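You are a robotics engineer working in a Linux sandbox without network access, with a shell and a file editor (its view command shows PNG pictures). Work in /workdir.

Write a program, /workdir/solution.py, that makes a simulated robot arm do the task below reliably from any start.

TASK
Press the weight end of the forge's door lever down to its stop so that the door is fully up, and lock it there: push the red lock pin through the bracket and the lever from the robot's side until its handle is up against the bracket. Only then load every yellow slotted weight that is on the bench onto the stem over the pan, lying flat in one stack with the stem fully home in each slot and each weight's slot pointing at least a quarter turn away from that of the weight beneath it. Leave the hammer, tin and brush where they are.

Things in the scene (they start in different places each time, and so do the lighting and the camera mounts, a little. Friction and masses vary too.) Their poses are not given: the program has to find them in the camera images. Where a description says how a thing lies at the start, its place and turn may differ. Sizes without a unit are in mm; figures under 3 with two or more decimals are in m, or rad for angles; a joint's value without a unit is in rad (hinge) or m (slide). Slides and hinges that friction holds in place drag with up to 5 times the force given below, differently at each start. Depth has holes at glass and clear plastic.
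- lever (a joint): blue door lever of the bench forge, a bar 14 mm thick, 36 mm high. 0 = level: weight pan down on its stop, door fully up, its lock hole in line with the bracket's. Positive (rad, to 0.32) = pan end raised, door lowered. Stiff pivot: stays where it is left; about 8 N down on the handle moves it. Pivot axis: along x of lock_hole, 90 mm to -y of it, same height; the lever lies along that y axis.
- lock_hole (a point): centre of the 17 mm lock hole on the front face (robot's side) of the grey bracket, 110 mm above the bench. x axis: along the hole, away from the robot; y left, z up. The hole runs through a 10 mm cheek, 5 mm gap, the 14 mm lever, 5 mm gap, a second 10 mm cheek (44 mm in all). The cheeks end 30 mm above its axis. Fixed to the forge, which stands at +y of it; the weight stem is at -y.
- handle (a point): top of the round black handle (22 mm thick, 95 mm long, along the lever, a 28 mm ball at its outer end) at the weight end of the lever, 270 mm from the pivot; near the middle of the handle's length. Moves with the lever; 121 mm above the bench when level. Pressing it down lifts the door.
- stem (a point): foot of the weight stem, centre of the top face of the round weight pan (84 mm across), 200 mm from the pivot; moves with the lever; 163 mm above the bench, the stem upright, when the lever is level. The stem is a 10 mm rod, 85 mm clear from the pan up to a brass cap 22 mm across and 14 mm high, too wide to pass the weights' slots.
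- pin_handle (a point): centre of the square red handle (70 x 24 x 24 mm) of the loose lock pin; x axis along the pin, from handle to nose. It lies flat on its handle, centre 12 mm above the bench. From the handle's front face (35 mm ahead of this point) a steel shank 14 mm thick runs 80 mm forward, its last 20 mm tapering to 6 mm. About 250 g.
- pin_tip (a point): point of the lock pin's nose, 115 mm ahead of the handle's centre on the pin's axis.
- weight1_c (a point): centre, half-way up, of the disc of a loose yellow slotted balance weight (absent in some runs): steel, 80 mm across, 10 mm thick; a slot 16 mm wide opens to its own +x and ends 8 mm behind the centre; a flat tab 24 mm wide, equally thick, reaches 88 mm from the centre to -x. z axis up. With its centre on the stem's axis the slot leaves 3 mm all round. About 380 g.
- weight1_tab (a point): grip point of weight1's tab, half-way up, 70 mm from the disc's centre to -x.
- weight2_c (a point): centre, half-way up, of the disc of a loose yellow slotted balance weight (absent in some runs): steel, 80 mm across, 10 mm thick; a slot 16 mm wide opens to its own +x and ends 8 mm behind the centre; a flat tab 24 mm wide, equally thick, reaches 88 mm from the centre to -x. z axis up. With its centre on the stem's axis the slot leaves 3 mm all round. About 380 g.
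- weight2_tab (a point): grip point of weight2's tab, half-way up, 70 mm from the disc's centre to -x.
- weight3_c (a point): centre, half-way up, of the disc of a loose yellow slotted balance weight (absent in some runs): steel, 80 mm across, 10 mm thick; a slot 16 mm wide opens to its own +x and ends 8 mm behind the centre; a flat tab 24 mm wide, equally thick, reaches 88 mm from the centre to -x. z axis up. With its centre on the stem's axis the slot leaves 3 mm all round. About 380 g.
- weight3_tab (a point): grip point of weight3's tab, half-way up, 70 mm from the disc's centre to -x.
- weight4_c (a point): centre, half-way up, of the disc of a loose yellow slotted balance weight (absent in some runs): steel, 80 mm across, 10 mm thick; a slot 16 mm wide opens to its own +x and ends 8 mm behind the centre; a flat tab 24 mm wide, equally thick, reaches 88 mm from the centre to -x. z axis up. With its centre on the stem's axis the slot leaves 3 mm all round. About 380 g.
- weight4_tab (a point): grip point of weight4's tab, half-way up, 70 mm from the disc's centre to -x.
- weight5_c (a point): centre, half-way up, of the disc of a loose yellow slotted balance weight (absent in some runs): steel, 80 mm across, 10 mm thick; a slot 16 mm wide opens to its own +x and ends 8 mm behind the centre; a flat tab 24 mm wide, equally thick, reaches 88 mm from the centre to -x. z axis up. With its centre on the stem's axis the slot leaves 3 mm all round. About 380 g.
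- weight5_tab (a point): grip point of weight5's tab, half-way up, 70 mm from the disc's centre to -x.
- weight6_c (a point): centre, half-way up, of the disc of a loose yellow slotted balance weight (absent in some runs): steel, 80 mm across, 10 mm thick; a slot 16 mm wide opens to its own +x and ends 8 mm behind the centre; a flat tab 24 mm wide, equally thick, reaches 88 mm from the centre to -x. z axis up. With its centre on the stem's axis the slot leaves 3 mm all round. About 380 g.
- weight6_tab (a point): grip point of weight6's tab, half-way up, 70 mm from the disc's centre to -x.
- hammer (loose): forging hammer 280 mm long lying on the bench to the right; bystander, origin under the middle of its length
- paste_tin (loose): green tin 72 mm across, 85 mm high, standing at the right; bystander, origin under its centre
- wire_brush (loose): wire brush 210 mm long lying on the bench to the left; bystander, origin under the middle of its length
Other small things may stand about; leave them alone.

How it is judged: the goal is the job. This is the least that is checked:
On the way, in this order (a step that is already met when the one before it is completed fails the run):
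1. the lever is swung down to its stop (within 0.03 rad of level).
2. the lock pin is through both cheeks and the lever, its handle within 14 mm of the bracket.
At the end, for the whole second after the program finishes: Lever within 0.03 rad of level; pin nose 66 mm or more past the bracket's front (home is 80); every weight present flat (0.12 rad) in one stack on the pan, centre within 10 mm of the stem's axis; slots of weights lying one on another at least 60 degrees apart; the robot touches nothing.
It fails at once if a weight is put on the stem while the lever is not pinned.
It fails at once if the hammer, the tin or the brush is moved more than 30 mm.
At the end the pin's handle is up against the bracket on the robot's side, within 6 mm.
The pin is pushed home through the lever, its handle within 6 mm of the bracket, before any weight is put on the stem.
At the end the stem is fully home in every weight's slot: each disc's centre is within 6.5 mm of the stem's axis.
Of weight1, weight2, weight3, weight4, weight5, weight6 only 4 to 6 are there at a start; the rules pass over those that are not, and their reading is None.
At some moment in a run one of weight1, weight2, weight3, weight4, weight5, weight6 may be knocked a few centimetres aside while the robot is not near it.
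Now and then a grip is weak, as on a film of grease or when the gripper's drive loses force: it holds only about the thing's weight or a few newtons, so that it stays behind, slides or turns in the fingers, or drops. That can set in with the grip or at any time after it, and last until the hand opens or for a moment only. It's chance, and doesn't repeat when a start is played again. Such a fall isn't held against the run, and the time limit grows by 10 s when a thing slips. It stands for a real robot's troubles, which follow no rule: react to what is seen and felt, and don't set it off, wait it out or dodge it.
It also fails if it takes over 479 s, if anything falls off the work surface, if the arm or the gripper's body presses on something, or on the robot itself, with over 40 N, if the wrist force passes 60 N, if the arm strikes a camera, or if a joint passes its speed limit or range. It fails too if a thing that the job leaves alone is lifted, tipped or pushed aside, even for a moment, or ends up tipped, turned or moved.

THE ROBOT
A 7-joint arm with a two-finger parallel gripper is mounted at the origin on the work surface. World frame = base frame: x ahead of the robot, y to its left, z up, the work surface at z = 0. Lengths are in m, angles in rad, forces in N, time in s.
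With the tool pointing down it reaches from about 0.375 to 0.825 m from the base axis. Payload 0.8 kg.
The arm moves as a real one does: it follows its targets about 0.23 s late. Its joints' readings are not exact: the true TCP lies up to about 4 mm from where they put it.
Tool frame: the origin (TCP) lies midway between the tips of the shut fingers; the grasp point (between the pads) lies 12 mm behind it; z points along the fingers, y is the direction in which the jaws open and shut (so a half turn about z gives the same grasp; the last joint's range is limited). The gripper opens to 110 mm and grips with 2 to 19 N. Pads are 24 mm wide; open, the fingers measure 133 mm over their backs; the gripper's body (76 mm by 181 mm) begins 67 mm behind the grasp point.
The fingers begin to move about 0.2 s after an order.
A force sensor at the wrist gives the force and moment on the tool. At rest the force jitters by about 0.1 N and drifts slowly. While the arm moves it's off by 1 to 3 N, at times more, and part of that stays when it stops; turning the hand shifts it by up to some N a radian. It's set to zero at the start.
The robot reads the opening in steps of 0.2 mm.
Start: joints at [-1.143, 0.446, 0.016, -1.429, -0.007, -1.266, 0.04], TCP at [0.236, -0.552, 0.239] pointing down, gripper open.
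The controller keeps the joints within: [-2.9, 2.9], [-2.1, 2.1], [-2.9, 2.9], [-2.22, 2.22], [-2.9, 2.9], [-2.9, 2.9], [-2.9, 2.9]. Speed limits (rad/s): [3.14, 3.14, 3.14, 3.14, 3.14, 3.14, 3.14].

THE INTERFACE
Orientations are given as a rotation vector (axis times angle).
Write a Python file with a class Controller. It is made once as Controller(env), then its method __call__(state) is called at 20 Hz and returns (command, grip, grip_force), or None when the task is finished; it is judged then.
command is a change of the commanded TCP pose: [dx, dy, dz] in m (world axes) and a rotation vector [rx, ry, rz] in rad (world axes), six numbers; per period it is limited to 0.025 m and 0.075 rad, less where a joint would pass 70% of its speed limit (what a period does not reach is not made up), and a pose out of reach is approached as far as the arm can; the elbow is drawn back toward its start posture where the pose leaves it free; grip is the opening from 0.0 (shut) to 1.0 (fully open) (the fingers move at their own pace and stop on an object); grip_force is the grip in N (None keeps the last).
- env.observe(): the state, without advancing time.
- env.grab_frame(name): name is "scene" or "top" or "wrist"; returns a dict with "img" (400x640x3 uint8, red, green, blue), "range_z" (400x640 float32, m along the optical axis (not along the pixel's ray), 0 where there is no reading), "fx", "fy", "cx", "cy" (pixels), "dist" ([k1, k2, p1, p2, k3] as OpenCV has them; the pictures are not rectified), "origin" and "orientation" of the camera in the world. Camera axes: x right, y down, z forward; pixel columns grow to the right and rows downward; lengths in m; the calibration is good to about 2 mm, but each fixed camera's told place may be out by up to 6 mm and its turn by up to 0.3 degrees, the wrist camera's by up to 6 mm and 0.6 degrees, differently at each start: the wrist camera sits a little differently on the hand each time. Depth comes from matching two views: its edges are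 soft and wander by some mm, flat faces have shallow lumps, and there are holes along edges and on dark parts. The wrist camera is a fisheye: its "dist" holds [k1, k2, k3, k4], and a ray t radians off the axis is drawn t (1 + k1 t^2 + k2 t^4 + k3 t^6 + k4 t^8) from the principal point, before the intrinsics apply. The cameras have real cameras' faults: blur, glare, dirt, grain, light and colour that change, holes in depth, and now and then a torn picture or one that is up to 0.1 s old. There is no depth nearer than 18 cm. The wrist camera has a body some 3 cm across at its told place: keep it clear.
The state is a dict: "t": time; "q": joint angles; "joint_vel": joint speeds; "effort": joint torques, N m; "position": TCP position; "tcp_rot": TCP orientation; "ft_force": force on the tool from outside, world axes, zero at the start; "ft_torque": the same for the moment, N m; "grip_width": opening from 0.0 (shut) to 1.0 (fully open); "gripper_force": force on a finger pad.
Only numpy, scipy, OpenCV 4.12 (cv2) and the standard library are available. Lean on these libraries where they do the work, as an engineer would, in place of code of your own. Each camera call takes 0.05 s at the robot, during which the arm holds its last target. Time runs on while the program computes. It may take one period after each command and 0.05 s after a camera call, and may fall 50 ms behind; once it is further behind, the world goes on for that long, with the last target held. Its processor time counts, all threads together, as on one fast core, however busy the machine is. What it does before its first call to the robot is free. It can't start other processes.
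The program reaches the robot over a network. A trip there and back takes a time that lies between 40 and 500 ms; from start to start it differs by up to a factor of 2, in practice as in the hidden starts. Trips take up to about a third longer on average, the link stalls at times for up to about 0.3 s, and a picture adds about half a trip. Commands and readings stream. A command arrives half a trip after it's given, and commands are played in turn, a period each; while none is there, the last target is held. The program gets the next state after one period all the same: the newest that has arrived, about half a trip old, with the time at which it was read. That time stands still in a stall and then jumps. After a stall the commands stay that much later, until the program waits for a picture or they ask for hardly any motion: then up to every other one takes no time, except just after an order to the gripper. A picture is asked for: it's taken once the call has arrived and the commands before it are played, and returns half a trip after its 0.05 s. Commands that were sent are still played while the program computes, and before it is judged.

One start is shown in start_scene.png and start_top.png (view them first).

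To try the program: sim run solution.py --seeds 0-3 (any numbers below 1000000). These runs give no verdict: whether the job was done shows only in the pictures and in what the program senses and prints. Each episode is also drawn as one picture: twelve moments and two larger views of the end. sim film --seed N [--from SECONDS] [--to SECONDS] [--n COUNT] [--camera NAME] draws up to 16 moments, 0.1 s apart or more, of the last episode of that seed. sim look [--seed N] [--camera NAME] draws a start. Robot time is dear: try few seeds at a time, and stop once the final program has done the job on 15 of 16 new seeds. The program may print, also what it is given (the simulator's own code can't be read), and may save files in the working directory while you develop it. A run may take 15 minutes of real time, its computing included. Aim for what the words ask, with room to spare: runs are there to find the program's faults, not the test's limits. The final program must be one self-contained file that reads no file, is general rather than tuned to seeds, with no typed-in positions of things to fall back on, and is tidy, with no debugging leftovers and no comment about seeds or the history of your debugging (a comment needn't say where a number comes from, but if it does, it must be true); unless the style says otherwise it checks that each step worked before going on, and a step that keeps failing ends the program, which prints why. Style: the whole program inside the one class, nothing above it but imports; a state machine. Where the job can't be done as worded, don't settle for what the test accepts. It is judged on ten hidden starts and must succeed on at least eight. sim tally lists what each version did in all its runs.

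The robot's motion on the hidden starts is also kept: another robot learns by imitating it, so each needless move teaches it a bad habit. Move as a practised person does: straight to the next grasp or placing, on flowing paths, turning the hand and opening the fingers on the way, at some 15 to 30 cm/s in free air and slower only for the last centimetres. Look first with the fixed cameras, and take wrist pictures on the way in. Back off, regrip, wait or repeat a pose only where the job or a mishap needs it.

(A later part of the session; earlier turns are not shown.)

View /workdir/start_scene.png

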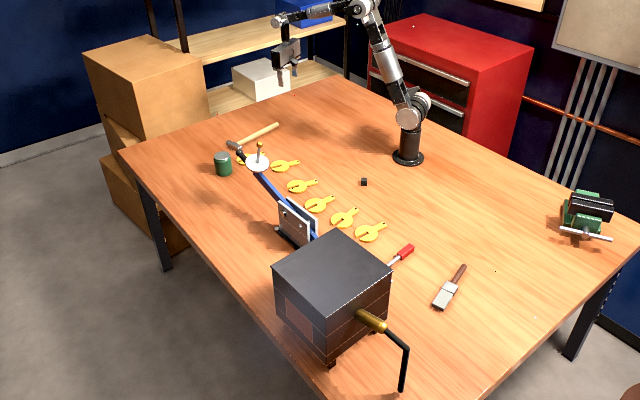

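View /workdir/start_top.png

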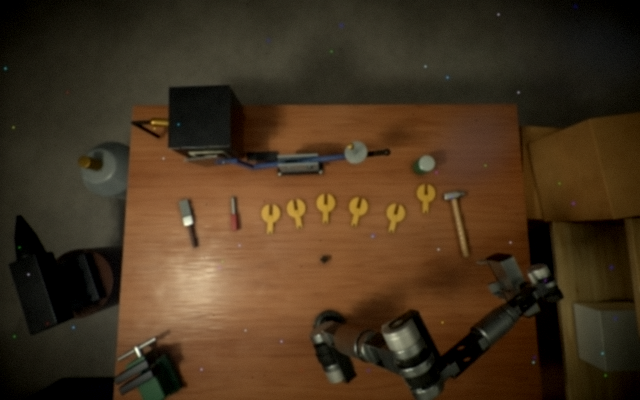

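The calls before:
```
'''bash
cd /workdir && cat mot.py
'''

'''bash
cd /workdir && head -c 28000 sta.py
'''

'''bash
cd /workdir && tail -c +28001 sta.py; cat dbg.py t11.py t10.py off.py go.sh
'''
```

```text

    # ------------------------------------------------------------------ motion

    def turn_of(self, pose):
        return Rotation.from_euler("ZY", pose[3:]) * self.FLIP

    def measured_pose(self, near_yaw):
        yaw, pitch, _ = (Rotation.from_rotvec(self.state["tcp_rot"]) * self.FLIP).as_euler("ZYX")
        return np.r_[self.state["position"] + [0, 0, self.lift], near_yaw + self.wrap(yaw - near_yaw), pitch]

    def pose_at(self, at, yaw, pitch=0.0):
        """A pose, with the yaw kept within the last joint's range."""
        bearing = np.arctan2(at[1], at[0])
        return np.r_[at, bearing + np.clip(self.wrap(yaw - bearing), -2.8, 2.8), pitch]

    def holding_at(self, at, yaw, droop=0.0):
        """The pose that puts the held thing at a place."""
        pitch = droop - self.held.droop
        return self.pose_at(at - self.place(self.held.at, 0, yaw, pitch), yaw, pitch)

    @staticmethod
    def shifted(pose, offset):
        return pose + np.r_[offset, 0, 0]

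    def curve(self, legs):
        """Poses and speeds along legs (end pose, speed, rounding of the corner at its end)."""
        scale = np.r_[1, 1, 1, self.LEVER_ARM, self.LEVER_ARM]
        knots = np.array([self.pose] + [leg[0] for leg in legs]) * scale
        lengths = np.linalg.norm(np.diff(knots, axis=0), axis=1) + 1e-9
        poses, speeds, start = [], [], knots[0]
        for i, (_, speed, rounding) in enumerate(legs):
            corner = before = after = knots[i + 1]
            if i + 1 < len(legs):
                back = min(rounding, lengths[i] * (0.5 if i else 0.8))
                ahead = min(rounding, lengths[i + 1] * (0.5 if i + 2 < len(legs) else 0.8))
                before = corner + (knots[i] - corner) * back / lengths[i]
                after = corner + (knots[i + 2] - corner) * ahead / lengths[i + 1]
            u = np.linspace(0, 1, 41)[1:, None]
            poses += [start + (before - start) * u, (1 - u) ** 2 * before + 2 * u * (1 - u) * corner + u ** 2 * after]
            speeds += [np.full(40, speed), np.linspace(speed, legs[min(i + 1, len(legs) - 1)][1], 40)]
            start = after
        poses, speeds = np.vstack([knots[0], *poses]), np.r_[0, np.concatenate(speeds)]
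        run = np.r_[0, np.cumsum(np.linalg.norm(np.diff(poses, axis=0), axis=1))]
        even = np.linspace(0, run[-1], max(int(run[-1] / 0.001), 4))
        return np.c_[tuple(np.interp(even, run, p) for p in poses.T)] / scale, np.interp(even, run, speeds), even[1]

    def timed(self, legs):
        """One pose per period along the legs, from rest to rest."""
        poses, speeds, step = self.curve(legs)
        if step < 1e-6:
            return poses[-1:]
        bend = np.linalg.norm(np.diff(poses[:, :3], 2, axis=0), axis=1) / step ** 2
        squared = np.r_[0, np.minimum(speeds[1:-1] ** 2, 1.5 * self.ACCELERATION / (bend + 1e-6)), 0]
        ramp = 2 * self.ACCELERATION * step * np.arange(len(squared))
        squared = np.minimum.accumulate(squared - ramp) + ramp
        speeds = np.sqrt(np.maximum(np.minimum.accumulate((squared + ramp)[::-1])[::-1] - ramp, 0))
        times = np.r_[0, np.cumsum(2 * step / (speeds[1:] + speeds[:-1]))]
        ticks = np.arange(0, times[-1] + 3 * self.PERIOD, self.PERIOD)
        return np.c_[tuple(np.convolve(np.interp(ticks - self.PERIOD, times, p), [0.25, 0.5, 0.25], "valid")
                           for p in poses.T)].tolist() + [poses[-1]]

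    def move(self, *legs, limit=20.0):
        """Follow the legs. Returns None, or "blocked" or "lost" if that ended the move early."""
        start = self.state["ft_force"]
        step = np.zeros(5)
        for pose in self.timed(legs):
            if np.linalg.norm(self.state["ft_force"] - start) > limit:
                yield from self.give_way()
                return "blocked"
            if self.held and self.empty():
                for share in (0.75, 0.5, 0.25):
                    yield self.pose + share * step
                return "lost"
            step = pose - self.pose
            yield np.array(pose)
        return None

    def empty(self):
        return self.state["grip_width"] * self.OPENING < 0.015

    def hold(self, periods):
        for _ in range(periods):
            yield self.pose

    def give_way(self):
        """Bring the target back to where the arm is, so that it stops pressing."""
        here = self.measured_pose(self.pose[3])
        gap = here - self.pose
        steps = int(max(np.linalg.norm(gap[:3]) / 0.012, np.linalg.norm(gap[3:]) / 0.05)) + 1
        yield from np.linspace(self.pose, here, steps + 1)[1:]
        yield from self.hold(20)

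    def look(self, settle=5):
        """Let the arm catch up, take a wrist picture, and learn the hand's true height from it."""
        yield from self.hold(settle)
        for attempt in range(4):
            view = self.wrist_view(self.env.grab_frame("wrist"))
            if view and (attempt or not settle or not self.lift or abs(view.lift - self.lift) < 0.002):
                if settle:
                    self.learn_height(view)
                self.rest = SimpleNamespace(at=self.pose[:3] - [0, 0, self.lift], hand=self.hand, wait=3)
                return view
            yield from self.hold(4)
        return None

    def learn_height(self, view):
        self.pose[2] += view.lift - self.lift
        self.lift = view.lift

    # ------------------------------------------------------------------ keeping clear

    def obstacles(self):
        """Points on the lever, the bracket, the stack and whatever else stands tall."""
        line = lambda *corners: self.polyline(np.array(corners) / 1000, 0.012)[:, 0]
        ring = self.arc(0.042, 0, 2 * np.pi, count=20)[:, 0]
        parts = [line((-8, 250, 18), (-8, -330, 18), (-8, -330, -18), (-8, 250, -18)), ring + self.STEM,
                 line((0, -200, 50), (0, -200, 150)), ring / 3.8 + self.STEM + [0, 0, 0.099], ring / 3.8 + self.STEM + [0, 0, 0.085]]
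        fixed = [line((-24, -35, z), (-24, 125, z), (24, 125, z), (24, -35, z), (-24, -35, z)) for z in range(-90, 31, 20)]
        if self.pinned:
            fixed += [line((-22, 78, z), (-92, 78, z), (-92, 102, z), (-22, 102, z)) for z in (-12, 12)]
        points = [self.on_lever(np.vstack(parts), self.forge), self.on_lever(np.vstack(fixed), self.forge * [1, 1, 1, 0])]
        points += [self.place(np.vstack([ring, self.tab[::2, 0]]), weight.at, weight.yaw) for weight in self.stack]
        return np.vstack(points + [self.clutter])

    def clearance(self, poses, points, opening=None):
        """Least distance from the points to the hand, and to what it holds, at any of the poses.

        A held weight is given the room it would sweep if it swung down in the fingers.
        """
        half = (opening or max(self.opening, 0.024)) / 2
        boxes = [((-0.012, half, 0), (0.012, half + 0.011, 0.08)), ((-0.012, -half - 0.011, 0), (0.012, -half, 0.08)),
                 ((-0.038, -0.091, 0.079), (0.038, 0.091, 0.4)), ((0.038, -0.03, 0.132), (0.09, 0.008, 0.2))]
        if self.held and not self.held.turn:
            sizes = {"weight": [((-0.04, -0.022, -0.05), (0.04, 0.022, 0)), ((-0.06, -0.04, -0.08), (0.022, 0.04, 0))],
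                     "pin": [((-0.035, -0.012, -0.012), (0.115, 0.012, 0.012))]}[self.held.kind]
            for box in sizes:
                corners = self.place(box, self.held.at, 0, self.held.droop)
                boxes.append((corners.min(0), corners.max(0)))
        boxes, poses = np.array(boxes), np.atleast_2d(poses)
        turns = Rotation.from_euler("ZY", poses[:, 3:]).as_matrix()
        local = (points[None] - poses[:, None, :3]) @ turns
        local = local[(abs(local[..., :2]) < 0.14).all(2) & (local[..., 2] > -0.11)]
        beyond = abs(local[:, None] - boxes.mean(1)) - (boxes[:, 1] - boxes[:, 0]) / 2
        distance = np.linalg.norm(np.maximum(beyond, 0), axis=2) + np.minimum(beyond.max(2), 0)
        return distance.min(initial=0.03)

    def too_near(self, poses):
        """By how much each pose lies inside the reach of the folded arm."""
        poses = np.atleast_2d(poses)
        wrists = poses[:, :3] + Rotation.from_euler("ZY", poses[:, 3:]).apply([0, 0, self.WRIST])
        return self.FOLDED - np.linalg.norm(wrists - [0, 0, self.SHOULDER_Z], axis=1)

    def route(self, goal, leave=(0, 0, 0), arrive=(0, 0, 0)):
        """Legs of the shortest clear way to a goal, setting off and coming in along the given offsets."""
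        first, last = self.shifted(self.pose, leave), self.shifted(goal, arrive)
        ways = [[]]
        for share in (0.1, 0.35, 0.65, 0.9):
            for rise in (None, 0.0, 0.06, 0.14):
                for back in (0.0, 0.04, 0.08, 0.13):
                    via = first + share * (last - first)
                    span = np.linalg.norm(via[:2])
                    via[:2] *= max(span - back, self.REACH[0]) / span
                    via[2] = via[2] if rise is None else max(first[2], last[2]) + rise
                    ways.append([via])
        ways.sort(key=lambda way: np.linalg.norm(np.diff([first, *way, last], axis=0)[:, :3], axis=1).sum())
        points = self.obstacles()
        wanted = min(0.02, self.clearance([self.pose, goal], points) - 0.002)
        best = (-np.inf, None)
        for way in ways:
            corners = [first] * bool(np.any(leave)) + way + [last] * bool(np.any(arrive)) + [goal]
            legs = [(corner, self.FAST, 0.09) for corner in corners]
            poses = self.curve(legs)[0][::15]
            inside = self.too_near(poses)
            margin = self.clearance(poses, points) - 5 * max(inside.max() - max(inside[0], inside[-1], 0), 0)
            best = max(best, (margin, legs), key=lambda option: option[0])
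            if margin >= wanted:
                break
        return best[1]

    def grasps(self, thing):
        """Grasps from best to worst: (TCP in the thing's frame, hand's turn and lean, opening, fit for the job).

        Those unfit for the job only serve to move the thing to where a better one is possible.
        """
        shifts = [[0, 0, 0], [-0.015, 0, 0], [0, 0, 0.009], [-0.015, 0, 0.009]]
        grips = self.TAB_GRIP + shifts[:2] if thing.kind == "weight" else self.PIN_GRIP + shifts
        for grip in grips[:1] if thing.kind == "weight" else grips:
            yield from ((grip, 0.0, 0.0, opening, True) for opening in (self.AJAR, 0.034))
        for lean in (0.0, -0.35, 0.35, -0.7, 0.7):
            if thing.kind == "weight":
                yield from ((self.TAB_GRIP * [0, 0, 1], turn, lean, 0.096, False)
                            for turn in (0, 0.75, -0.75, np.pi, 0.75 - np.pi, np.pi - 0.75))
            yield from ((grip, turn, lean, 0.036, False) for grip in grips for turn in (0, np.pi))

    def choose_grasp(self, thing, view):
        """The best grasp that is within reach and leaves room for the hand, or None."""
        seen = self.faces(view)[::5]
        seen = seen[(np.linalg.norm(seen[:, :2] - thing.at[:2], axis=1) < 0.13) & (seen[:, 2] > 0.006)
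                    & (seen[:, 2] < thing.at[2] + 0.035)]
        x, y, _ = self.place(seen - thing.at, 0, -thing.yaw).T
        own = ((abs(y) < 0.0155) & (x > -0.092)) | ((np.hypot(x, y) < 0.044) & (thing.kind == "weight"))
        seen, tall = seen[~own], self.obstacles()
        for grip, turn, lean, opening, fit in self.grasps(thing):
            at = self.place(grip + [0, 0, 0.012 * abs(np.sin(lean))], thing.at, thing.yaw, thing.droop)
            pose = self.pose_at(at, thing.yaw + turn, thing.droop * np.cos(turn) + lean)
            pose[2] = max(pose[2], 0.0007 + 0.012 * abs(np.sin(pose[4])))
            up = self.place([0, 0, 1], 0, *pose[3:])
            if (self.too_near(pose)[0] > 0.005 or np.linalg.norm((pose[:3] + self.WRIST * up)[:2]) > self.REACH[1]
                    or abs(self.wrap(pose[3] - thing.yaw - turn)) > 0.2):
                continue
            room = self.clearance(pose, seen, opening)
            if room > 0.002 and self.clearance([self.shifted(pose, k * up) for k in (0, 0.02, 0.04, 0.06)], tall, opening) > 0.006:
                inside = Rotation.from_euler("ZY", pose[3:]).inv().apply(thing.at - pose[:3])
                held = SimpleNamespace(kind=thing.kind, at=inside * [1, 0, 1], droop=-lean, turn=turn)
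                return SimpleNamespace(pose=pose, opening=opening, held=held, fit=fit, tight=room < 0.006 or self.propped_up(thing))
        return None

    def propped_up(self, thing):
        return thing.at[2] > (0.012 if thing.kind == "weight" else 0.014)

    def grasp_in_place(self, thing, grip):
        """A grasp of a thing that is already in the bracket or on the stem."""
        pose = self.pose_at(self.place(grip, thing.at, thing.yaw, thing.droop), thing.yaw, thing.droop)
        held = SimpleNamespace(kind=thing.kind, at=-grip, droop=0.0, turn=0.0)
        return SimpleNamespace(pose=pose, opening=self.AJAR, held=held, fit=True, tight=False)

    def grasp(self, grasp):
        """Come down along the fingers, feeling the way if room is tight, and shut them. Returns what went wrong."""
        self.opening, pose = grasp.opening, grasp.pose
        up = self.place([0, 0, 1], 0, *pose[3:])
        far = np.linalg.norm((self.pose - pose)[:2]) > 0.04 or np.linalg.norm((self.pose - pose)[3:]) > 0.3
        legs = self.route(self.shifted(pose, 0.06 * up)) if far else []
        legs += [(self.shifted(pose, 0.035 * up), self.FAST, 0.02), (self.shifted(pose, 0.014 * up), self.FAST, 0)]
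        if grasp.tight:
            trouble = (yield from self.move(*legs)) or (yield from self.move((pose, 0.005, 0), limit=6))
        else:
            trouble = yield from self.move(*legs, (pose, self.SLOW, 0), limit=12)
        if trouble:
            return trouble
        self.opening = 0.0
        yield from self.hold(9)
        self.held = grasp.held
        return None

    def let_go(self):
        self.opening = max(self.AJAR, self.state["grip_width"] * self.OPENING + 0.016)
        self.held = None
        yield from self.hold(6)
```

```text

    # ------------------------------------------------------------------ states: the lever

    def survey(self):
        """Find the forge, the pin and the weights with the top camera."""
        view = self.top_view()
        self.forge = view and self.find_forge(view)
        if self.forge is None:
            yield self.pose
            return self.setback("the forge is not to be seen", "survey")
        plan = self.bench_plan(view)
        self.weights, self.pin = self.find_weights(*plan), self.find_pin(*plan)
        self.total = max(len(self.weights), self.FEWEST)
        self.sites = self.weights + [self.pin] * bool(self.pin)
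        tall = cv2.medianBlur(np.nan_to_num(view.height), 3) > 0.03
        points = view.points[tall & self.off_the_arm(view.points) & (view.height < 0.4)]
        across, along, _ = self.place(points - np.r_[self.forge[:2], 0], 0, -self.forge[2]).T
        points = points[((abs(across - 0.02) > 0.08) | (abs(along + 0.06) > 0.28)) & (np.linalg.norm(points, axis=1) < 0.95)]
        self.clutter = points[np.unique(np.rint(points / 0.016), axis=0, return_index=True)[1]]
        return "sight_handle"

    def over_handle(self, angle, height=0.0):
        at = self.on_lever(self.PRESS, np.r_[self.forge[:3], angle])
        return self.pose_at(at + [0, 0, height + 0.012 * np.sin(angle)], self.forge[2] - np.pi / 2)

    def sight_handle(self):
        """Measure the lever from above its handle."""
        yield from self.move(*self.route(self.over_handle(self.forge[3], 0.125)))
        view = yield from self.look()
        forge = view and self.measure_forge(view, bracket=False)
        if forge is None:
            return self.setback("the lever's handle is not to be seen", "sight_handle")
        self.forge = forge
        return "press_lever"

    def press_lever(self):
        """Press the handle along its arc with the shut fingers until the stop is felt."""
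        self.opening = 0.0
        zero, radius = self.state["ft_force"][2], -self.PRESS[1]
        angle, stop = self.forge[3] + 0.01 / radius, self.over_handle(0.0)[2]
        legs = self.timed([(self.over_handle(angle, 0.015), 0.15, 0), (self.over_handle(angle), self.SLOW, 0)])
        yield from (pose for pose in legs if pose[2] > legs[-1][2] + 0.001)
        drag = 0.0
        while angle > -0.03 / radius:
            push, above = self.state["ft_force"][2] - zero, self.measured_pose(0.0)[2] - stop
            if above > 0.003:
                drag = push
            if push > 48 or (above < 0.003 and push > max(drag, 3.0) + 4):
                break
            creep = np.interp(drag, [20, 40], [0.006, 0.002])
            angle -= np.clip(4 * (angle * radius + drag / 5000), creep, self.SLOW) * self.PERIOD / radius
            yield self.over_handle(max(angle, 0), min(angle, 0) * radius)
        self.forge[3] = 0.0
        return "check_lever"

    def check_lever(self):
        """On the way to the pin, measure the hole and the stem and see that the lever is level."""
        spot = lambda x, y, z: self.on_lever([x, y, z - self.HOLE_Z], self.forge)
        legs = [(self.pose_at(spot(-0.07, -0.07, 0.27), self.forge[2]), self.FAST, 0)]
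        if self.pose[2] < 0.2:
            legs = [(self.over_handle(0.0, 0.07), self.FAST, 0.04),
                    (self.pose_at(spot(-0.08, -0.25, 0.265), self.forge[2] - 1.05), self.FAST, 0.07)] + legs
        yield from self.move(*legs, limit=58)
        self.opening = self.AJAR
        view = yield from self.look(7)
        forge = view and self.measure_forge(view, bracket=True)
        if forge is not None:
            self.forge, view = forge, self.rescaled(view)
            forge = self.measure_forge(view, bracket=True)
        if forge is None:
            return self.setback("the bracket is not to be seen", "check_lever")
        self.learn_height(view)
        self.forge, self.stem = forge, self.on_lever(self.STEM, forge)
        if forge[3] > 0.012:
            return self.setback("the lever is not down", "sight_handle")
        return "fetch_pin"

    # ------------------------------------------------------------------ states: the pin

    def pin_out(self, gap):
        """Centre of the pin's handle when its face is this far from the bracket."""
        return self.on_lever(self.HOLE - [0.035 + gap, 0, 0], self.forge * [1, 1, 1, 0])

    def over(self, thing, ahead):
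        """The pose from which a thing is looked at on the way in; from higher up if its place is unsure."""
        at = self.place([ahead, 0, 0], thing.at, thing.yaw)
        at[:2] *= np.clip(np.linalg.norm(at[:2]), self.REACH[0] + 0.005, 0.76) / np.linalg.norm(at[:2])
        pose, points = self.pose_at(np.r_[at[:2], 0.135 if thing.sure else 0.21], thing.yaw), self.obstacles()
        while self.clearance(pose, points) < 0.02 and pose[2] < 0.3:
            pose[2] += 0.02
        return pose

    def pick_up(self, thing, view, then):
        grasp = self.choose_grasp(thing, view)
        if grasp is None:
            thing.put_off = 1.0
            return self.setback(f"no room to grasp the {thing.kind}", f"fetch_{thing.kind}")
        if (yield from self.grasp(grasp)):
            return self.setback(f"the fingers met something beside the {thing.kind}", "back_off")
        self.weights = [weight for weight in self.weights if weight is not thing]
        return then if grasp.fit else self.setback(f"the {thing.kind} lies awkwardly", "move_aside")

    def fetch_pin(self):
        if self.pin is None:
            return "search"
        self.opening = self.AJAR
        yield from self.move(*self.route(self.over(self.pin, 0.02)))
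        view = yield from self.look()
        found = self.spot(view, "pin", self.pin.at, 0.08 if self.pin.sure else 0.2) if view else []
        if not found:
            return self.setback("the pin is not where it was expected", "search")
        sure, self.pin = self.pin.sure, found[0]
        if not sure and np.linalg.norm((self.pin.at - view.origin)[:2]) > 0.1:
            return "fetch_pin"
        return (yield from self.pick_up(self.pin, view, "carry_pin"))

    def carry_pin(self):
        """Bring the pin's nose before the hole and see that the pin still sits right."""
        goal = self.holding_at(self.pin_out(0.100), self.forge[2])
        trouble = yield from self.move(*self.route(goal, (0, 0, 0.05), -0.02 * self.heading(self.forge[2])))
        return (yield from self.check_grip(trouble, 0.13, "insert_pin"))

    def pin_at(self, gap):
        return self.holding_at(self.pin_out(gap), self.forge[2])

    def push_pin(self, *legs):
        """Follow the legs, push the handle against the bracket and let go. False if the pin stuck before it was in."""
        trouble = yield from self.move(*legs, (self.pin_at(0.004), self.SLOW, 0), (self.pin_at(-0.003), self.CREEP, 0), limit=20)
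        if trouble == "blocked" and np.linalg.norm((self.pose - self.pin_at(0))[:3]) > 0.035:
            return False
        yield from self.hold(2)
        yield from self.let_go()
        return True

    def insert_pin(self):
        if (yield from self.push_pin((self.pin_at(0.092), self.SLOW, 0.003), (self.pin_at(0.07), 0.7 * self.SLOW, 0))):
            return "check_pin"
        yield from self.move((self.pin_at(0.100), self.SLOW, 0), limit=55)
        return self.setback("the pin does not go in", "lay_down")

    def check_pin(self):
        """From above the bracket, see that the handle is up against it; if not, grip it again and push."""
        above = self.pose_at(self.pin_out(-0.005) + [0, 0, 0.085], self.forge[2])
        yield from self.move((self.shifted(self.pose, [0, 0, max(0.16 - self.pose[2], 0)]), self.FAST, 0.03),
                             (above, self.FAST, 0), limit=55)
        view = yield from self.look()
        if view is None:
            return self.setback("the bracket is not to be seen", "check_pin")
        points = self.place(view.points[::2, ::2].reshape(-1, 3) - self.pin_out(0), 0, -self.forge[2])
        points = points[(abs(points[:, 1]) < 0.01) & (abs(points[:, 2]) < 0.04) & (abs(points[:, 0] + 0.045) < 0.07)]
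        if len(points) < 100:
            self.pin = self.somewhere(self.pin_out(0.04))
            return self.setback("the pin is not in the bracket", "fetch_pin")
        guess = self.thing(self.pin_out(-0.035 - np.percentile(points[:, 0], 3)), self.forge[2])
        pin = self.measure_pin(view, guess, shank=False)
        if pin is None:
            return self.setback("the pin's handle can't be measured", "check_pin")
        gap = (self.pin_out(0) - pin.at) @ self.heading(self.forge[2])
        if gap < 0.002:
            self.pinned = True
            return "fetch_weight"
        if (yield from self.grasp(self.grasp_in_place(pin, self.PIN_GRIP * [0, 0, 1]))):
            return self.setback("the fingers met something beside the pin", "check_pin")
        if (yield from self.push_pin((self.pin_at(max(gap, 0.005)), self.CREEP, 0.002))):
            return self.setback("the pin was not home", "check_pin")
        yield from self.move((self.pin_at(0.100), self.SLOW, 0), limit=55)
        return self.setback("the pin does not go in", "lay_down")

    # ------------------------------------------------------------------ states: the weights

    def note_weights(self, found):
        """Put newly seen weights on the list, in place of older sightings of them."""
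        self.weights = found + [old for old in self.weights
                                if all(np.linalg.norm(old.at[:2] - new.at[:2]) > 0.04 for new in found)]

    def fetch_weight(self):
        """Pick up a weight near the next run-up, and near the stem before the growing stack overhangs it."""
        if self.stack_upset:
            return "check_stack"
        if not self.weights:
            return "search" if len(self.stack) < self.total else "check_bench"
        run_up = self.stem - self.RUN_UP * self.heading(self.next_slot_yaw()) * bool(self.stack)
        self.weights.sort(key=lambda w: w.sure + w.put_off + np.linalg.norm((w.at - self.stem)[:2])
                          + 0.5 * np.linalg.norm((w.at - run_up)[:2]))
        guess = self.weights.pop(0)
        self.opening = self.AJAR
        yield from self.move(*self.route(self.over(guess, -0.05)))
        view = yield from self.look()
        found = self.spot(view, "weight", guess.at, 0.11 if guess.sure else 0.2) if view else []
        if not found:
            return self.setback("a weight is not where it was expected", "search")
        found.sort(key=lambda w: np.linalg.norm(w.at[:2] - guess.at[:2]) - 50 * max(w.at[2] - 0.012, 0))
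        self.note_weights(found)
        if not guess.sure and (self.propped_up(found[0]) or np.linalg.norm((found[0].at - view.origin)[:2]) > 0.1):
            found[0].put_off = -1.0
            return "fetch_weight"
        return (yield from self.pick_up(found[0], view, "carry_weight"))

    def stack_top(self):
        return self.PAN_Z + len(self.stack) * self.THICK

    def weight_at(self, short, hover):
        """The pose that holds the weight this far short of the stem's axis and this far above its bed."""
        at = np.r_[self.stem[:2], self.stack_top() + self.THICK + hover]
        return self.holding_at(at - short * self.heading(self.slot_yaw), self.slot_yaw)

    def next_slot_yaw(self):
        """Where the next slot is to point: well to the other side of the last one, the first away from the hand."""
        if not self.stack:
            return self.forge[2] + np.copysign(self.SLOT_YAW, self.place(self.stem - self.pose[:3], 0, -self.forge[2])[1])
        last = self.wrap(self.stack[-1].yaw - self.forge[2])
        return self.forge[2] - np.copysign(max(2 * self.SLOT_YAW - abs(last), self.SLOT_YAW), last)

    def carry_weight(self):
        """Bring the weight round the stack into line with the stem and see how it sits in the fingers."""
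        self.slot_yaw = self.next_slot_yaw()
        leave = (0, 0, 0.05 if self.pose[2] < 0.1 else 0.0)
        trouble = yield from self.move(*self.route(self.weight_at(self.RUN_UP, 0.015), leave))
        return (yield from self.check_grip(trouble, 0.12, "load_weight"))

    def seat_weight(self, *legs):
        """Follow the legs, slide the weight home, lower it and let go. False if it stuck before it was on."""
        at = self.weight_at
        trouble = yield from self.move(*legs, (at(-self.HOME, 0.005), self.SLOW, 0.003),
                                       (at(-self.HOME, -0.0005), self.CREEP, 0), limit=10)
        if trouble == "blocked" and np.linalg.norm((self.pose - at(0, 0))[:2]) > 0.012:
            return False
        yield from self.let_go()
        return True

    def load_weight(self):
        at = self.weight_at
        if (yield from self.seat_weight((at(0.06, 0.012), self.FAST, 0.006), (at(0.036, 0.01), self.SLOW, 0))):
            return "check_stack"
        return (yield from self.take_off("the weight does not go on", self.slot_yaw))

    def take_off(self, why, yaw):
        """Draw the held weight back from the stem, to put it down and look at the stack afresh."""
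        self.stack_upset = True
        raised = np.r_[self.pose[:2], self.weight_at(0.0, 0.018)[2], self.pose[3:]]
        away = self.RUN_UP - self.TAB_GRIP[0] - (self.stem - self.pose[:3]) @ self.heading(yaw)
        yield from self.move((raised, self.SLOW, 0.005), (self.shifted(raised, -away * self.heading(yaw)), 0.1, 0), limit=40)
        return self.setback(why, "lay_down")

    def check_stack(self):
        """From just above, see that the weights lie flat, home and turned enough, and mend what does not."""
        top = self.stack_top() + self.THICK
        above = self.pose_at(np.r_[self.stem[:2], top + 0.06] - 0.058 * self.heading(self.slot_yaw), self.slot_yaw)
        if self.stack_upset:
            legs = self.route(above)
        else:
            legs = [(self.shifted(self.pose, [0, 0, max(top + 0.03 - self.pose[2], 0)]), self.FAST, 0.02), (above, self.FAST, 0)]
        yield from self.move(*legs, limit=55)
        view = yield from self.look()
        if view is None:
            return self.setback("the stack is not to be seen", "check_stack")
        cap = self.arc(0.011, 0, 2 * np.pi, self.CAP_Z)
        axis, agree = self.fit_outline(view, view.blind, lambda p: cap + [p[0], p[1], 0], self.stem[:2], [0.004, 0.004], 20)
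        axis = axis if agree > 0.8 else self.stem[:2].copy()
        self.stem[:2] += 0.6 * (axis - self.stem[:2])
        count, weight = self.measure_stack(view, axis)
        if count and weight is None:
            return self.setback("the uppermost weight can't be measured", "check_stack")

        fallen = count < len(self.stack) + (not self.stack_upset)
        self.stack, self.stack_upset = self.stack[:max(count - 1, 0)], False
        if fallen:
            self.weights.append(self.somewhere(self.stem - 0.08 * self.heading(self.slot_yaw)))
        apart = lambda upper, lower: abs(self.wrap(upper.yaw - lower.yaw)) > np.radians(95)
        sound = all(lower.home for lower in self.stack) and all(map(apart, self.stack[1:], self.stack))
        if weight:
            along, across, height = self.place(weight.at - np.r_[axis, self.stack_top()], 0, -weight.yaw)
            if not (sound and along > -0.002 and np.hypot(along, across) < 0.005 and height < self.THICK + 0.004
                    and np.hypot(weight.droop, weight.roll) < 0.06 and (count == 1 or apart(weight, self.stack[-1]))):
                return (yield from self.mend_stack(weight, sound and along > -0.035 and abs(across) < 0.008))
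            self.stack.append(weight)
        return self.setback("a weight has fallen off the stack", "fetch_weight") if fallen else "fetch_weight"

    def mend_stack(self, weight, in_place):
        """Grip the uppermost weight again, and seat it where it is or take it off."""
        if (yield from self.grasp(self.grasp_in_place(weight, self.TAB_GRIP))):
            return self.setback("the fingers met something beside the stack", "check_stack")
        self.slot_yaw = self.next_slot_yaw() if self.stack else weight.yaw
        if in_place and abs(self.wrap(self.slot_yaw - weight.yaw)) < 0.6:
            raised = self.holding_at(weight.at + [0, 0, 0.006], weight.yaw)
            if (yield from self.seat_weight((raised, 2 * self.CREEP, 0.003))):
                return self.setback("the weight was not seated", "check_stack")
        return (yield from self.take_off("the stack is out of order", weight.yaw))

    def check_bench(self):
        """See that no weight is left."""
        view = self.top_view()
        self.weights = self.find_weights(*self.bench_plan(view)) if view else []
        yield self.pose
        if self.weights:
            return self.setback("there is another weight", "fetch_weight")
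        print(f"Done: lever pinned, {len(self.stack)} weights on the stem.")
        return None

    # ------------------------------------------------------------------ states: mishaps

    def somewhere(self, at):
        """A thing believed to lie near a point."""
        return self.thing(np.r_[at[:2], self.THICK], np.arctan2(at[1], at[0]), sure=False)

    def expect(self, kind, thing):
        """Note where the pin or a weight now lies, and name the state that fetches it."""
        if kind == "pin":
            self.pin = thing
        else:
            self.weights.append(thing)
        return f"fetch_{kind}"

    def dropped(self):
        kind, self.held = self.held.kind, None
        here = self.measured_pose(0.0)
        return self.setback(f"the {kind} slipped out", self.expect(kind, self.somewhere(here[:3] + 0.04 * self.heading(here[3]))))

    def check_grip(self, trouble, most_droop, then):
        """After a carry: go on if the thing sits well enough in the fingers, else mend the grip."""
        view = None if trouble else (yield from self.look(0))
        yield self.pose
        if self.empty():
            return self.dropped()
        slip = view and self.measure_held(view)
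        if slip is None or abs(slip[1]) > most_droop or not -0.006 < slip[0] < 0.012:
            return self.setback(f"the {self.held.kind} does not sit right in the fingers", "lay_down")
        slide, droop = slip[0], slip[1] * (self.held.kind == "weight")   # the thin pin shows its droop too faintly
        if abs(slide) > 0.0015 or abs(droop) > 0.03:
            self.held.at, self.held.droop = self.slipped(slide, droop), self.held.droop + droop
        return then

    def free_site(self):
        """The nearest place with room to put the held thing down."""
        points = self.obstacles()

        def cost(site):
            crowded = any(np.linalg.norm(site.at[:2] - other.at[:2]) < 0.09 for other in self.weights)
            cramped = np.linalg.norm(points[:, :2] - site.at[:2], axis=1).min() < 0.065
            return 2 * crowded + cramped + 0.5 * (np.linalg.norm(site.at) < 0.49) + np.linalg.norm(site.at[:2] - self.pose[:2])

        return min(self.sites, key=cost)

    def move_aside(self):
        """Carry a thing that can't be gripped for the job to a free place, turned the usual way."""
        held, site = self.held, self.free_site()
        goal = self.pose_at(site.at, site.yaw + held.turn, self.pose[4])
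        goal[:3] = np.r_[site.at[:2], self.THICK if held.kind == "weight" else 0.012] - self.place(held.at, 0, *goal[3:])
        goal[2] += 0.003
        trouble = yield from self.move(*self.route(self.shifted(goal, [0, 0, 0.015]), (0, 0, 0.045), (0, 0, 0.035)),
                                       (goal, self.CREEP, 0))
        if trouble == "lost":
            return self.dropped()
        yield from self.let_go()
        self.expect(held.kind, self.thing(site.at, goal[3] - held.turn))
        return "back_off"

    def lay_down(self):
        """Put a thing that has shifted in the fingers on the bench, far end first, to grip it afresh."""
        kind, site = self.held.kind, self.free_site()
        ahead = 0.04 if kind == "weight" else 0.115
        far_end, length = site.at * [1, 1, 0] + ahead * self.heading(site.yaw), ahead + self.held.at[0]

        def propped(angle, pitch, rise=0.0):
            return self.pose_at(self.place([-length, 0, 0], far_end + [0, 0, 0.004 + rise], site.yaw, angle), site.yaw, pitch)

        above = propped(0.0, 0.0, 0.16)
        leave = -0.03 * self.heading(self.pose[3]) + [0, 0, max(0.16 - self.pose[2], 0)]
        trouble = yield from self.move(*self.route(above, leave), limit=30)
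        view = None if trouble == "lost" else (yield from self.look(1))
        if self.empty():
            return self.dropped()
        droop = self.measure_hanging(view) if view else 0.0
        lean = np.clip(droop, 0.0, 0.3)
        steep = droop - lean + 0.05
        legs = [(propped(steep, -lean, 0.03), self.FAST, 0.01)]
        legs += [(propped(steep * share, -lean * share), self.SLOW, 0.01) for share in (1, 0.75, 0.5, 0.25, 0)]
        trouble = yield from self.move(*legs)
        if trouble == "lost":
            return self.dropped()
        yield from self.let_go()
        self.expect(kind, self.thing(site.at, site.yaw))
        return "back_off"

    def back_off(self):
        """Lift the open fingers clear and go on to look at the thing again."""
        yield from self.move((self.shifted(self.pose, self.place([0, 0, 0.06], 0, *self.pose[3:])), self.FAST, 0), limit=55)
        return "fetch_weight" if self.pinned else "fetch_pin"

    def search(self):
        """Look for a missing thing with the top camera, and then over the whole bench with the wrist camera."""
        kind = "weight" if self.pinned else "pin"
        unknown = lambda things: [new for new in things if new and (kind == "pin" or all(
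            np.linalg.norm(new.at[:2] - old.at[:2]) > 0.04 for old in self.weights))]
        view = self.top_view()
        plan = view and self.bench_plan(view)
        found = unknown(self.find_weights(*plan) if self.pinned else [self.find_pin(*plan)]) if view else []
        found = [new for new in found if all(np.linalg.norm(new.at[:2] - old[:2]) > 0.03 for old in self.tried)]
        self.tried += [new.at for new in found]
        spots = [span * self.heading(bearing) + [0, 0, 0.35] for span, bearing in
                 ((0.52, -0.7), (0.52, 0.0), (0.52, 0.7), (0.72, -0.35), (0.72, 0.1))]
        while spots and not found:
            spots.sort(key=lambda at: np.linalg.norm(at - self.pose[:3]))
            at = spots.pop(0)
            yield from self.move(*self.route(self.pose_at(at, np.arctan2(at[1], at[0]))))
            view = yield from self.look()
            found = unknown(self.spot(view, kind, at, 0.28)) if view else []
        yield self.pose
        if not found and not self.weights * self.pinned:
            return self.setback(f"the missing {kind} is nowhere to be seen", "search")
        for thing in found:
            self.expect(kind, thing)
        return f"fetch_{kind}"

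    def give_up(self):
        yield from self.hold(2)
        return None
```

```text


INJECT=int(open('/workdir/inject').read())
import pickle, time, zlib, os
Base = Controller; np.set_printoptions(suppress=True,linewidth=200)
class Controller(Base):
    def __init__(s, env):
        s.log=[]; s.fr=[]; s.tag='survey'; g=env.grab_frame
        class E:
            def observe(_): return env.observe()
            def grab_frame(_,n):
                f=g(n); k=dict(f,cam=n,tag=s.tag,t=s.state['t'],pose=s.pose.copy(),forge=None if s.forge is None else s.forge.copy(),mount=s.mount.copy(),scale=s.depth_scale,stem=None if s.stem is None else s.stem.copy(),held=s.held and dict(vars(s.held)),st=s.state); s.fr.append(k); return f
        Base.__init__(s,E())
        for n in 'sight_handle press_lever check_lever fetch_pin carry_pin insert_pin check_pin fetch_weight carry_weight load_weight check_stack check_bench lay_down search back_off give_up move_aside'.split():
            if hasattr(s,n): s.w(n)
    def w(s,n):
        f=getattr(s,n)
        def g():
            s.tag=n; return f()
        setattr(s,n,g)
    def P(s,*a): s.notes=getattr(s,'notes',[])+[' '.join(str(x) for x in ('%.1f'%s.state['t'],s.tag)+a)]
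    def setback(s,why,then): s.P('SETBACK',why,then); return Base.setback(s,why,then)
    def measure_forge(s,v,**a):
        r=Base.measure_forge(s,v,**a); s.P('forge',s.forge.round(4),None if r is None else r.round(4),'scale',round(s.depth_scale,4),'mount',(s.mount*1e3).round(1),'lift',round(v.lift*1e3,1)); return r
    def measure_held(s,v):
        r=Base.measure_held(s,v); s.P('held',r and np.round([r[0]*1e3,r[1]],3),'w',round(s.state['grip_width']*110,1)); return r
    def measure_pin(s,v,g,shank=True):
        r=Base.measure_pin(s,v,g,shank)
        if not shank: s.P('pin',r and (s.place(r.at-s.pin_out(0),0,-s.forge[2])*1e3).round(1),r and (round(r.yaw-s.forge[2],3),round(r.droop,3)))
        return r
    def fit_outline(s,v,field,o,g,*a,**k):
        r=Base.fit_outline(s,v,field,o,g,*a,**k)
        if len(g)==2 and s.tag=='check_stack': s.axis=r[0]; s.P('cap-stem',((r[0]-g)*1e3).round(1),round(r[1],2),'lift',round(v.lift*1e3,1))
        return r
    def measure_weight(s,v,g):
        r=Base.measure_weight(s,v,g)
        if s.tag=='check_stack': s.P('STACK',r and (s.place(r.at-np.r_[s.axis,0],0,-r.yaw)*1e3).round(1),r and np.round([np.degrees(r.yaw-s.forge[2]),r.droop,r.roll],3))
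        return r
    def choose_grasp(s,t,v):
        r=Base.choose_grasp(s,t,v); s.P('grasp',t.at.round(3),np.round([t.yaw,t.droop,t.roll],2),r and (r.pose.round(3),r.opening,r.fit,r.tight),'lift',round(v.lift*1e3,1)); return r
    def measure_stack(s,v,a):
        r=Base.measure_stack(s,v,a); s.P('count',r[0],[(round(np.degrees(w.yaw-s.forge[2])),bool(w.home)) for w in s.stack]); return r
    def correction(s):
        k=s.rest and s.rest.wait==1; r=Base.correction(s)
        if k: s.P('trim',((r+s.trim)*1e3).round(1))
        return r
    def measure_hanging(s,v):
        r=Base.measure_hanging(s,v); s.P('hanging',r); return r
    def __call__(s,st):
        try: r=Base.__call__(s,st)
        except Exception:
            import traceback; traceback.print_exc(); print(traceback.format_exc()); r=None
        if INJECT and r is not None:
            if not hasattr(s,'rng'): s.rng=np.random.default_rng([INJECT,zlib.crc32(np.array(s.fr[0]['origin']).round(4).tobytes())]); s.k=None; s.done=set()
            if s.held is None: s.k=None
            elif s.k is None:
                key=(s.pinned,len(s.stack)); s.k=0; s.win=(1e9,0)
                if key not in s.done and s.rng.random()<.75:
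                    a=int(s.rng.uniform(0,75)); s.win=(a,a+s.rng.choice([2,3,4,6,999,999])); s.ff=s.rng.choice([2.,2.,3.,5.])
                s.done.add(key)
            else:
                s.k+=1
                if s.k==s.win[0]+1: s.P('INJECT',s.win,s.ff)
                if s.win[0]<s.k<=s.win[1]: r=(r[0],r[1],s.ff)
        s.log.append(dict(st,pose=s.pose.copy(),tag=s.tag,open=s.opening,lift=s.lift))
        if r is None:
            name='r%04x'%(zlib.crc32(np.array(s.fr[0]['origin']).round(4).tobytes())&0xffff)
            print('log',name)
            open(f'/workdir/d/{name}.txt','w').write('\n'.join(getattr(s,'notes',[]))+'\n')
            for f in s.fr: f['range_z']=cv2.imencode('.png',np.clip(f['range_z']*1e4,0,65535).round().astype(np.uint16))[1]; f['img']=cv2.imencode('.jpg' if f['cam']=='wrist' else '.png',f['img'])[1]
            pickle.dump(dict(log=s.log,fr=s.fr),open(f'/workdir/d/{name}.pkl','wb'))
        return r
from off import *
import glob,os,time
fs=[(os.path.basename(p)[:-4]) for p in sorted(glob.glob('d/s*.pkl'))+['d/rbe23.pkl','d/r006d.pkl','d/r6aaa.pkl','d/r7e91.pkl']]
N=[5,5,4,5,5,4,6,4,5,4,5,6,4,5,4,4,5,6,6,5,5,5,5,4,5,5,5,4,4,6,5,5,5,5]
half=lambda a:cv2.resize(a.astype(np.float32),None,fx=.5,fy=.5,interpolation=cv2.INTER_AREA)
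R=[]
for n,k in zip(fs,N):
  d=L(n); e.f=f=d['top'] if 'top' in d else d['fr'][0]; v=c.top_view(); tint,h,grid=c.bench_plan(v); t=time.time()
  r,g,b=np.moveaxis(tint,2,0); ch=[(g-r,.02),(g,.04),(g-b,.03),(h,.002)]
  S=np.zeros((4,36)+half(h).shape,np.float32)
  for j,T in enumerate(c.templates['weight']):
    T=cv2.pyrDown(T); sup=(abs(T)>1e-5).astype(np.float32); inside=np.clip(T/T.max(),0,1); sup/=sup.sum(); z=inside-(inside*sup).sum(); sd=np.sqrt((z*z*sup).sum())
    for i,(p,eps) in enumerate(ch):
      p=half(p); m=cv2.filter2D(p,-1,sup); var=cv2.filter2D(p*p,-1,sup)-m*m
      S[i,j]=cv2.filter2D(p,-1,z*sup/sd)/np.sqrt(np.maximum(var,0)+eps**2)
  R.append((n,k,S,half(grid)))
print(time.time()-t)
for w in ([1,0,0,0],[0,1,0,0],[0,0,0,1],[1,0,0,1],[1,1,0,1],[1,1,0,2],[1,1,.5,1.5],[1,.5,.5,1.5],[1,.5,0,1.5]):
  w=np.array(w)/sum(w); lo=[];hi=[]
  for n,k,S,G in R:
    s=np.tensordot(w,S,1).max(0); P=c.peaks(s,s,G,0,.07); sc=[float(p.yaw) for p in P]; lo.append((round(sc[k-1],2),n)); hi.append((round(sc[k],2),n))
  print(w,sorted(lo)[:4],sorted(hi)[::-1][:4])
from off import *
import glob,os
fs=[(os.path.basename(p)[:-4]) for p in sorted(glob.glob('d/s*.pkl'))+['d/rbe23.pkl','d/r006d.pkl','d/r6aaa.pkl','d/r7e91.pkl']]
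pk=c.peaks; info={}
def peaks(sc,y,g,least,ap):
    if ap==.07 and least<.1: info['b']=[round(float(sc[np.unravel_index(np.linalg.norm(g-b.at,axis=2).argmin(),sc.shape)]),2) for b in pk(sc,y,g,0.,ap)][:8]
    if ap==.15: info['p']=[round(float(sc[np.unravel_index(np.linalg.norm(g-b.at,axis=2).argmin(),sc.shape)]),2) for b in pk(sc,y,g,0.,ap)][:2]
    return pk(sc,y,g,least,ap)
c.peaks=peaks; ims=[]
for n in fs:
  d=L(n); e.f=f=d['top'] if 'top' in d else d['fr'][0]; v=c.top_view(); fo=c.find_forge(v); B=c.bench_plan(v); W=c.find_weights(*B); P=c.find_pin(*B)
  print(n,fo,len(W),info['b'],info['p'])
  b=bgr(f); im=up(np.clip(b*(120/b[150:250,200:450].mean()),0,255).astype(np.uint8),1.3); q=lambda a:tuple((a*1.3).astype(int).tolist())
  for w in W+[P]*bool(P):
    a,b=c.project(v,np.array([w.at,w.at-.08*c.heading(w.yaw)])); cv2.circle(im,q(a),15,(0,255,0)); cv2.line(im,q(a),q(b),(255,0,0))
  for p in c.project(v,c.on_lever([c.STEM,c.HOLE,c.PRESS],fo)): cv2.circle(im,q(p),2,(0,0,255),-1)
  im=im[150:330,200:680].copy(); cv2.putText(im,n,(0,175),0,.5,(255,255,255)); ims.append(im)
ims+=[ims[0]*0]*(-len(ims)%4)
cv2.imwrite('a.png',np.vstack([np.hstack(ims[i:i+4]) for i in range(0,len(ims),4)]))
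d=L('r006d'); f=[f for f in d['fr'] if f['cam']=='top'][-1]; v=load(f); Q=c.place(c.faces(v) if 0 else v.points.reshape(-1,3)-np.r_[c.forge[:2],0],0,-c.forge[2])
for y in np.arange(.14,.56,.03):
  m=(abs(Q[:,1]-y)<.015)&(Q[:,2]>.1)&(Q[:,0]<.03)&(Q[:,0]>-.08); print(round(y,2),np.percentile(Q[m,0],3).round(3) if m.any() else '',Q[m,2].max().round(3) if m.any() else '')
from v import *
exec(open('solution.py').read())
class Env:
    def observe(s): return dict(L('start3')['st'])
    def grab_frame(s,n): return s.f
e=Env(); c=Controller(e)
def load(f):
    e.f=f; c.state=f['st']; c.opening=.046; c.mount=f['mount']; c.depth_scale=f.get('scale',1.); c.forge=f['forge']; c.stem=f['stem']; c.pose=f['pose']; c.held=f['held'] and SimpleNamespace(**f['held'])
    return c.wrist_view(f) if f['cam']=='wrist' else c.top_view()
cd /workdir; sh mk.sh; mkdir -p d/old; mv d/r*.txt d/old/ 2>/dev/null; sim run dev.py --seeds $1 | grep -v drawn; tail -n 200 d/r*.txt | sed 's/np.float64//g; s/array//g' | grep -Ev "${2:-zzzz}"
```

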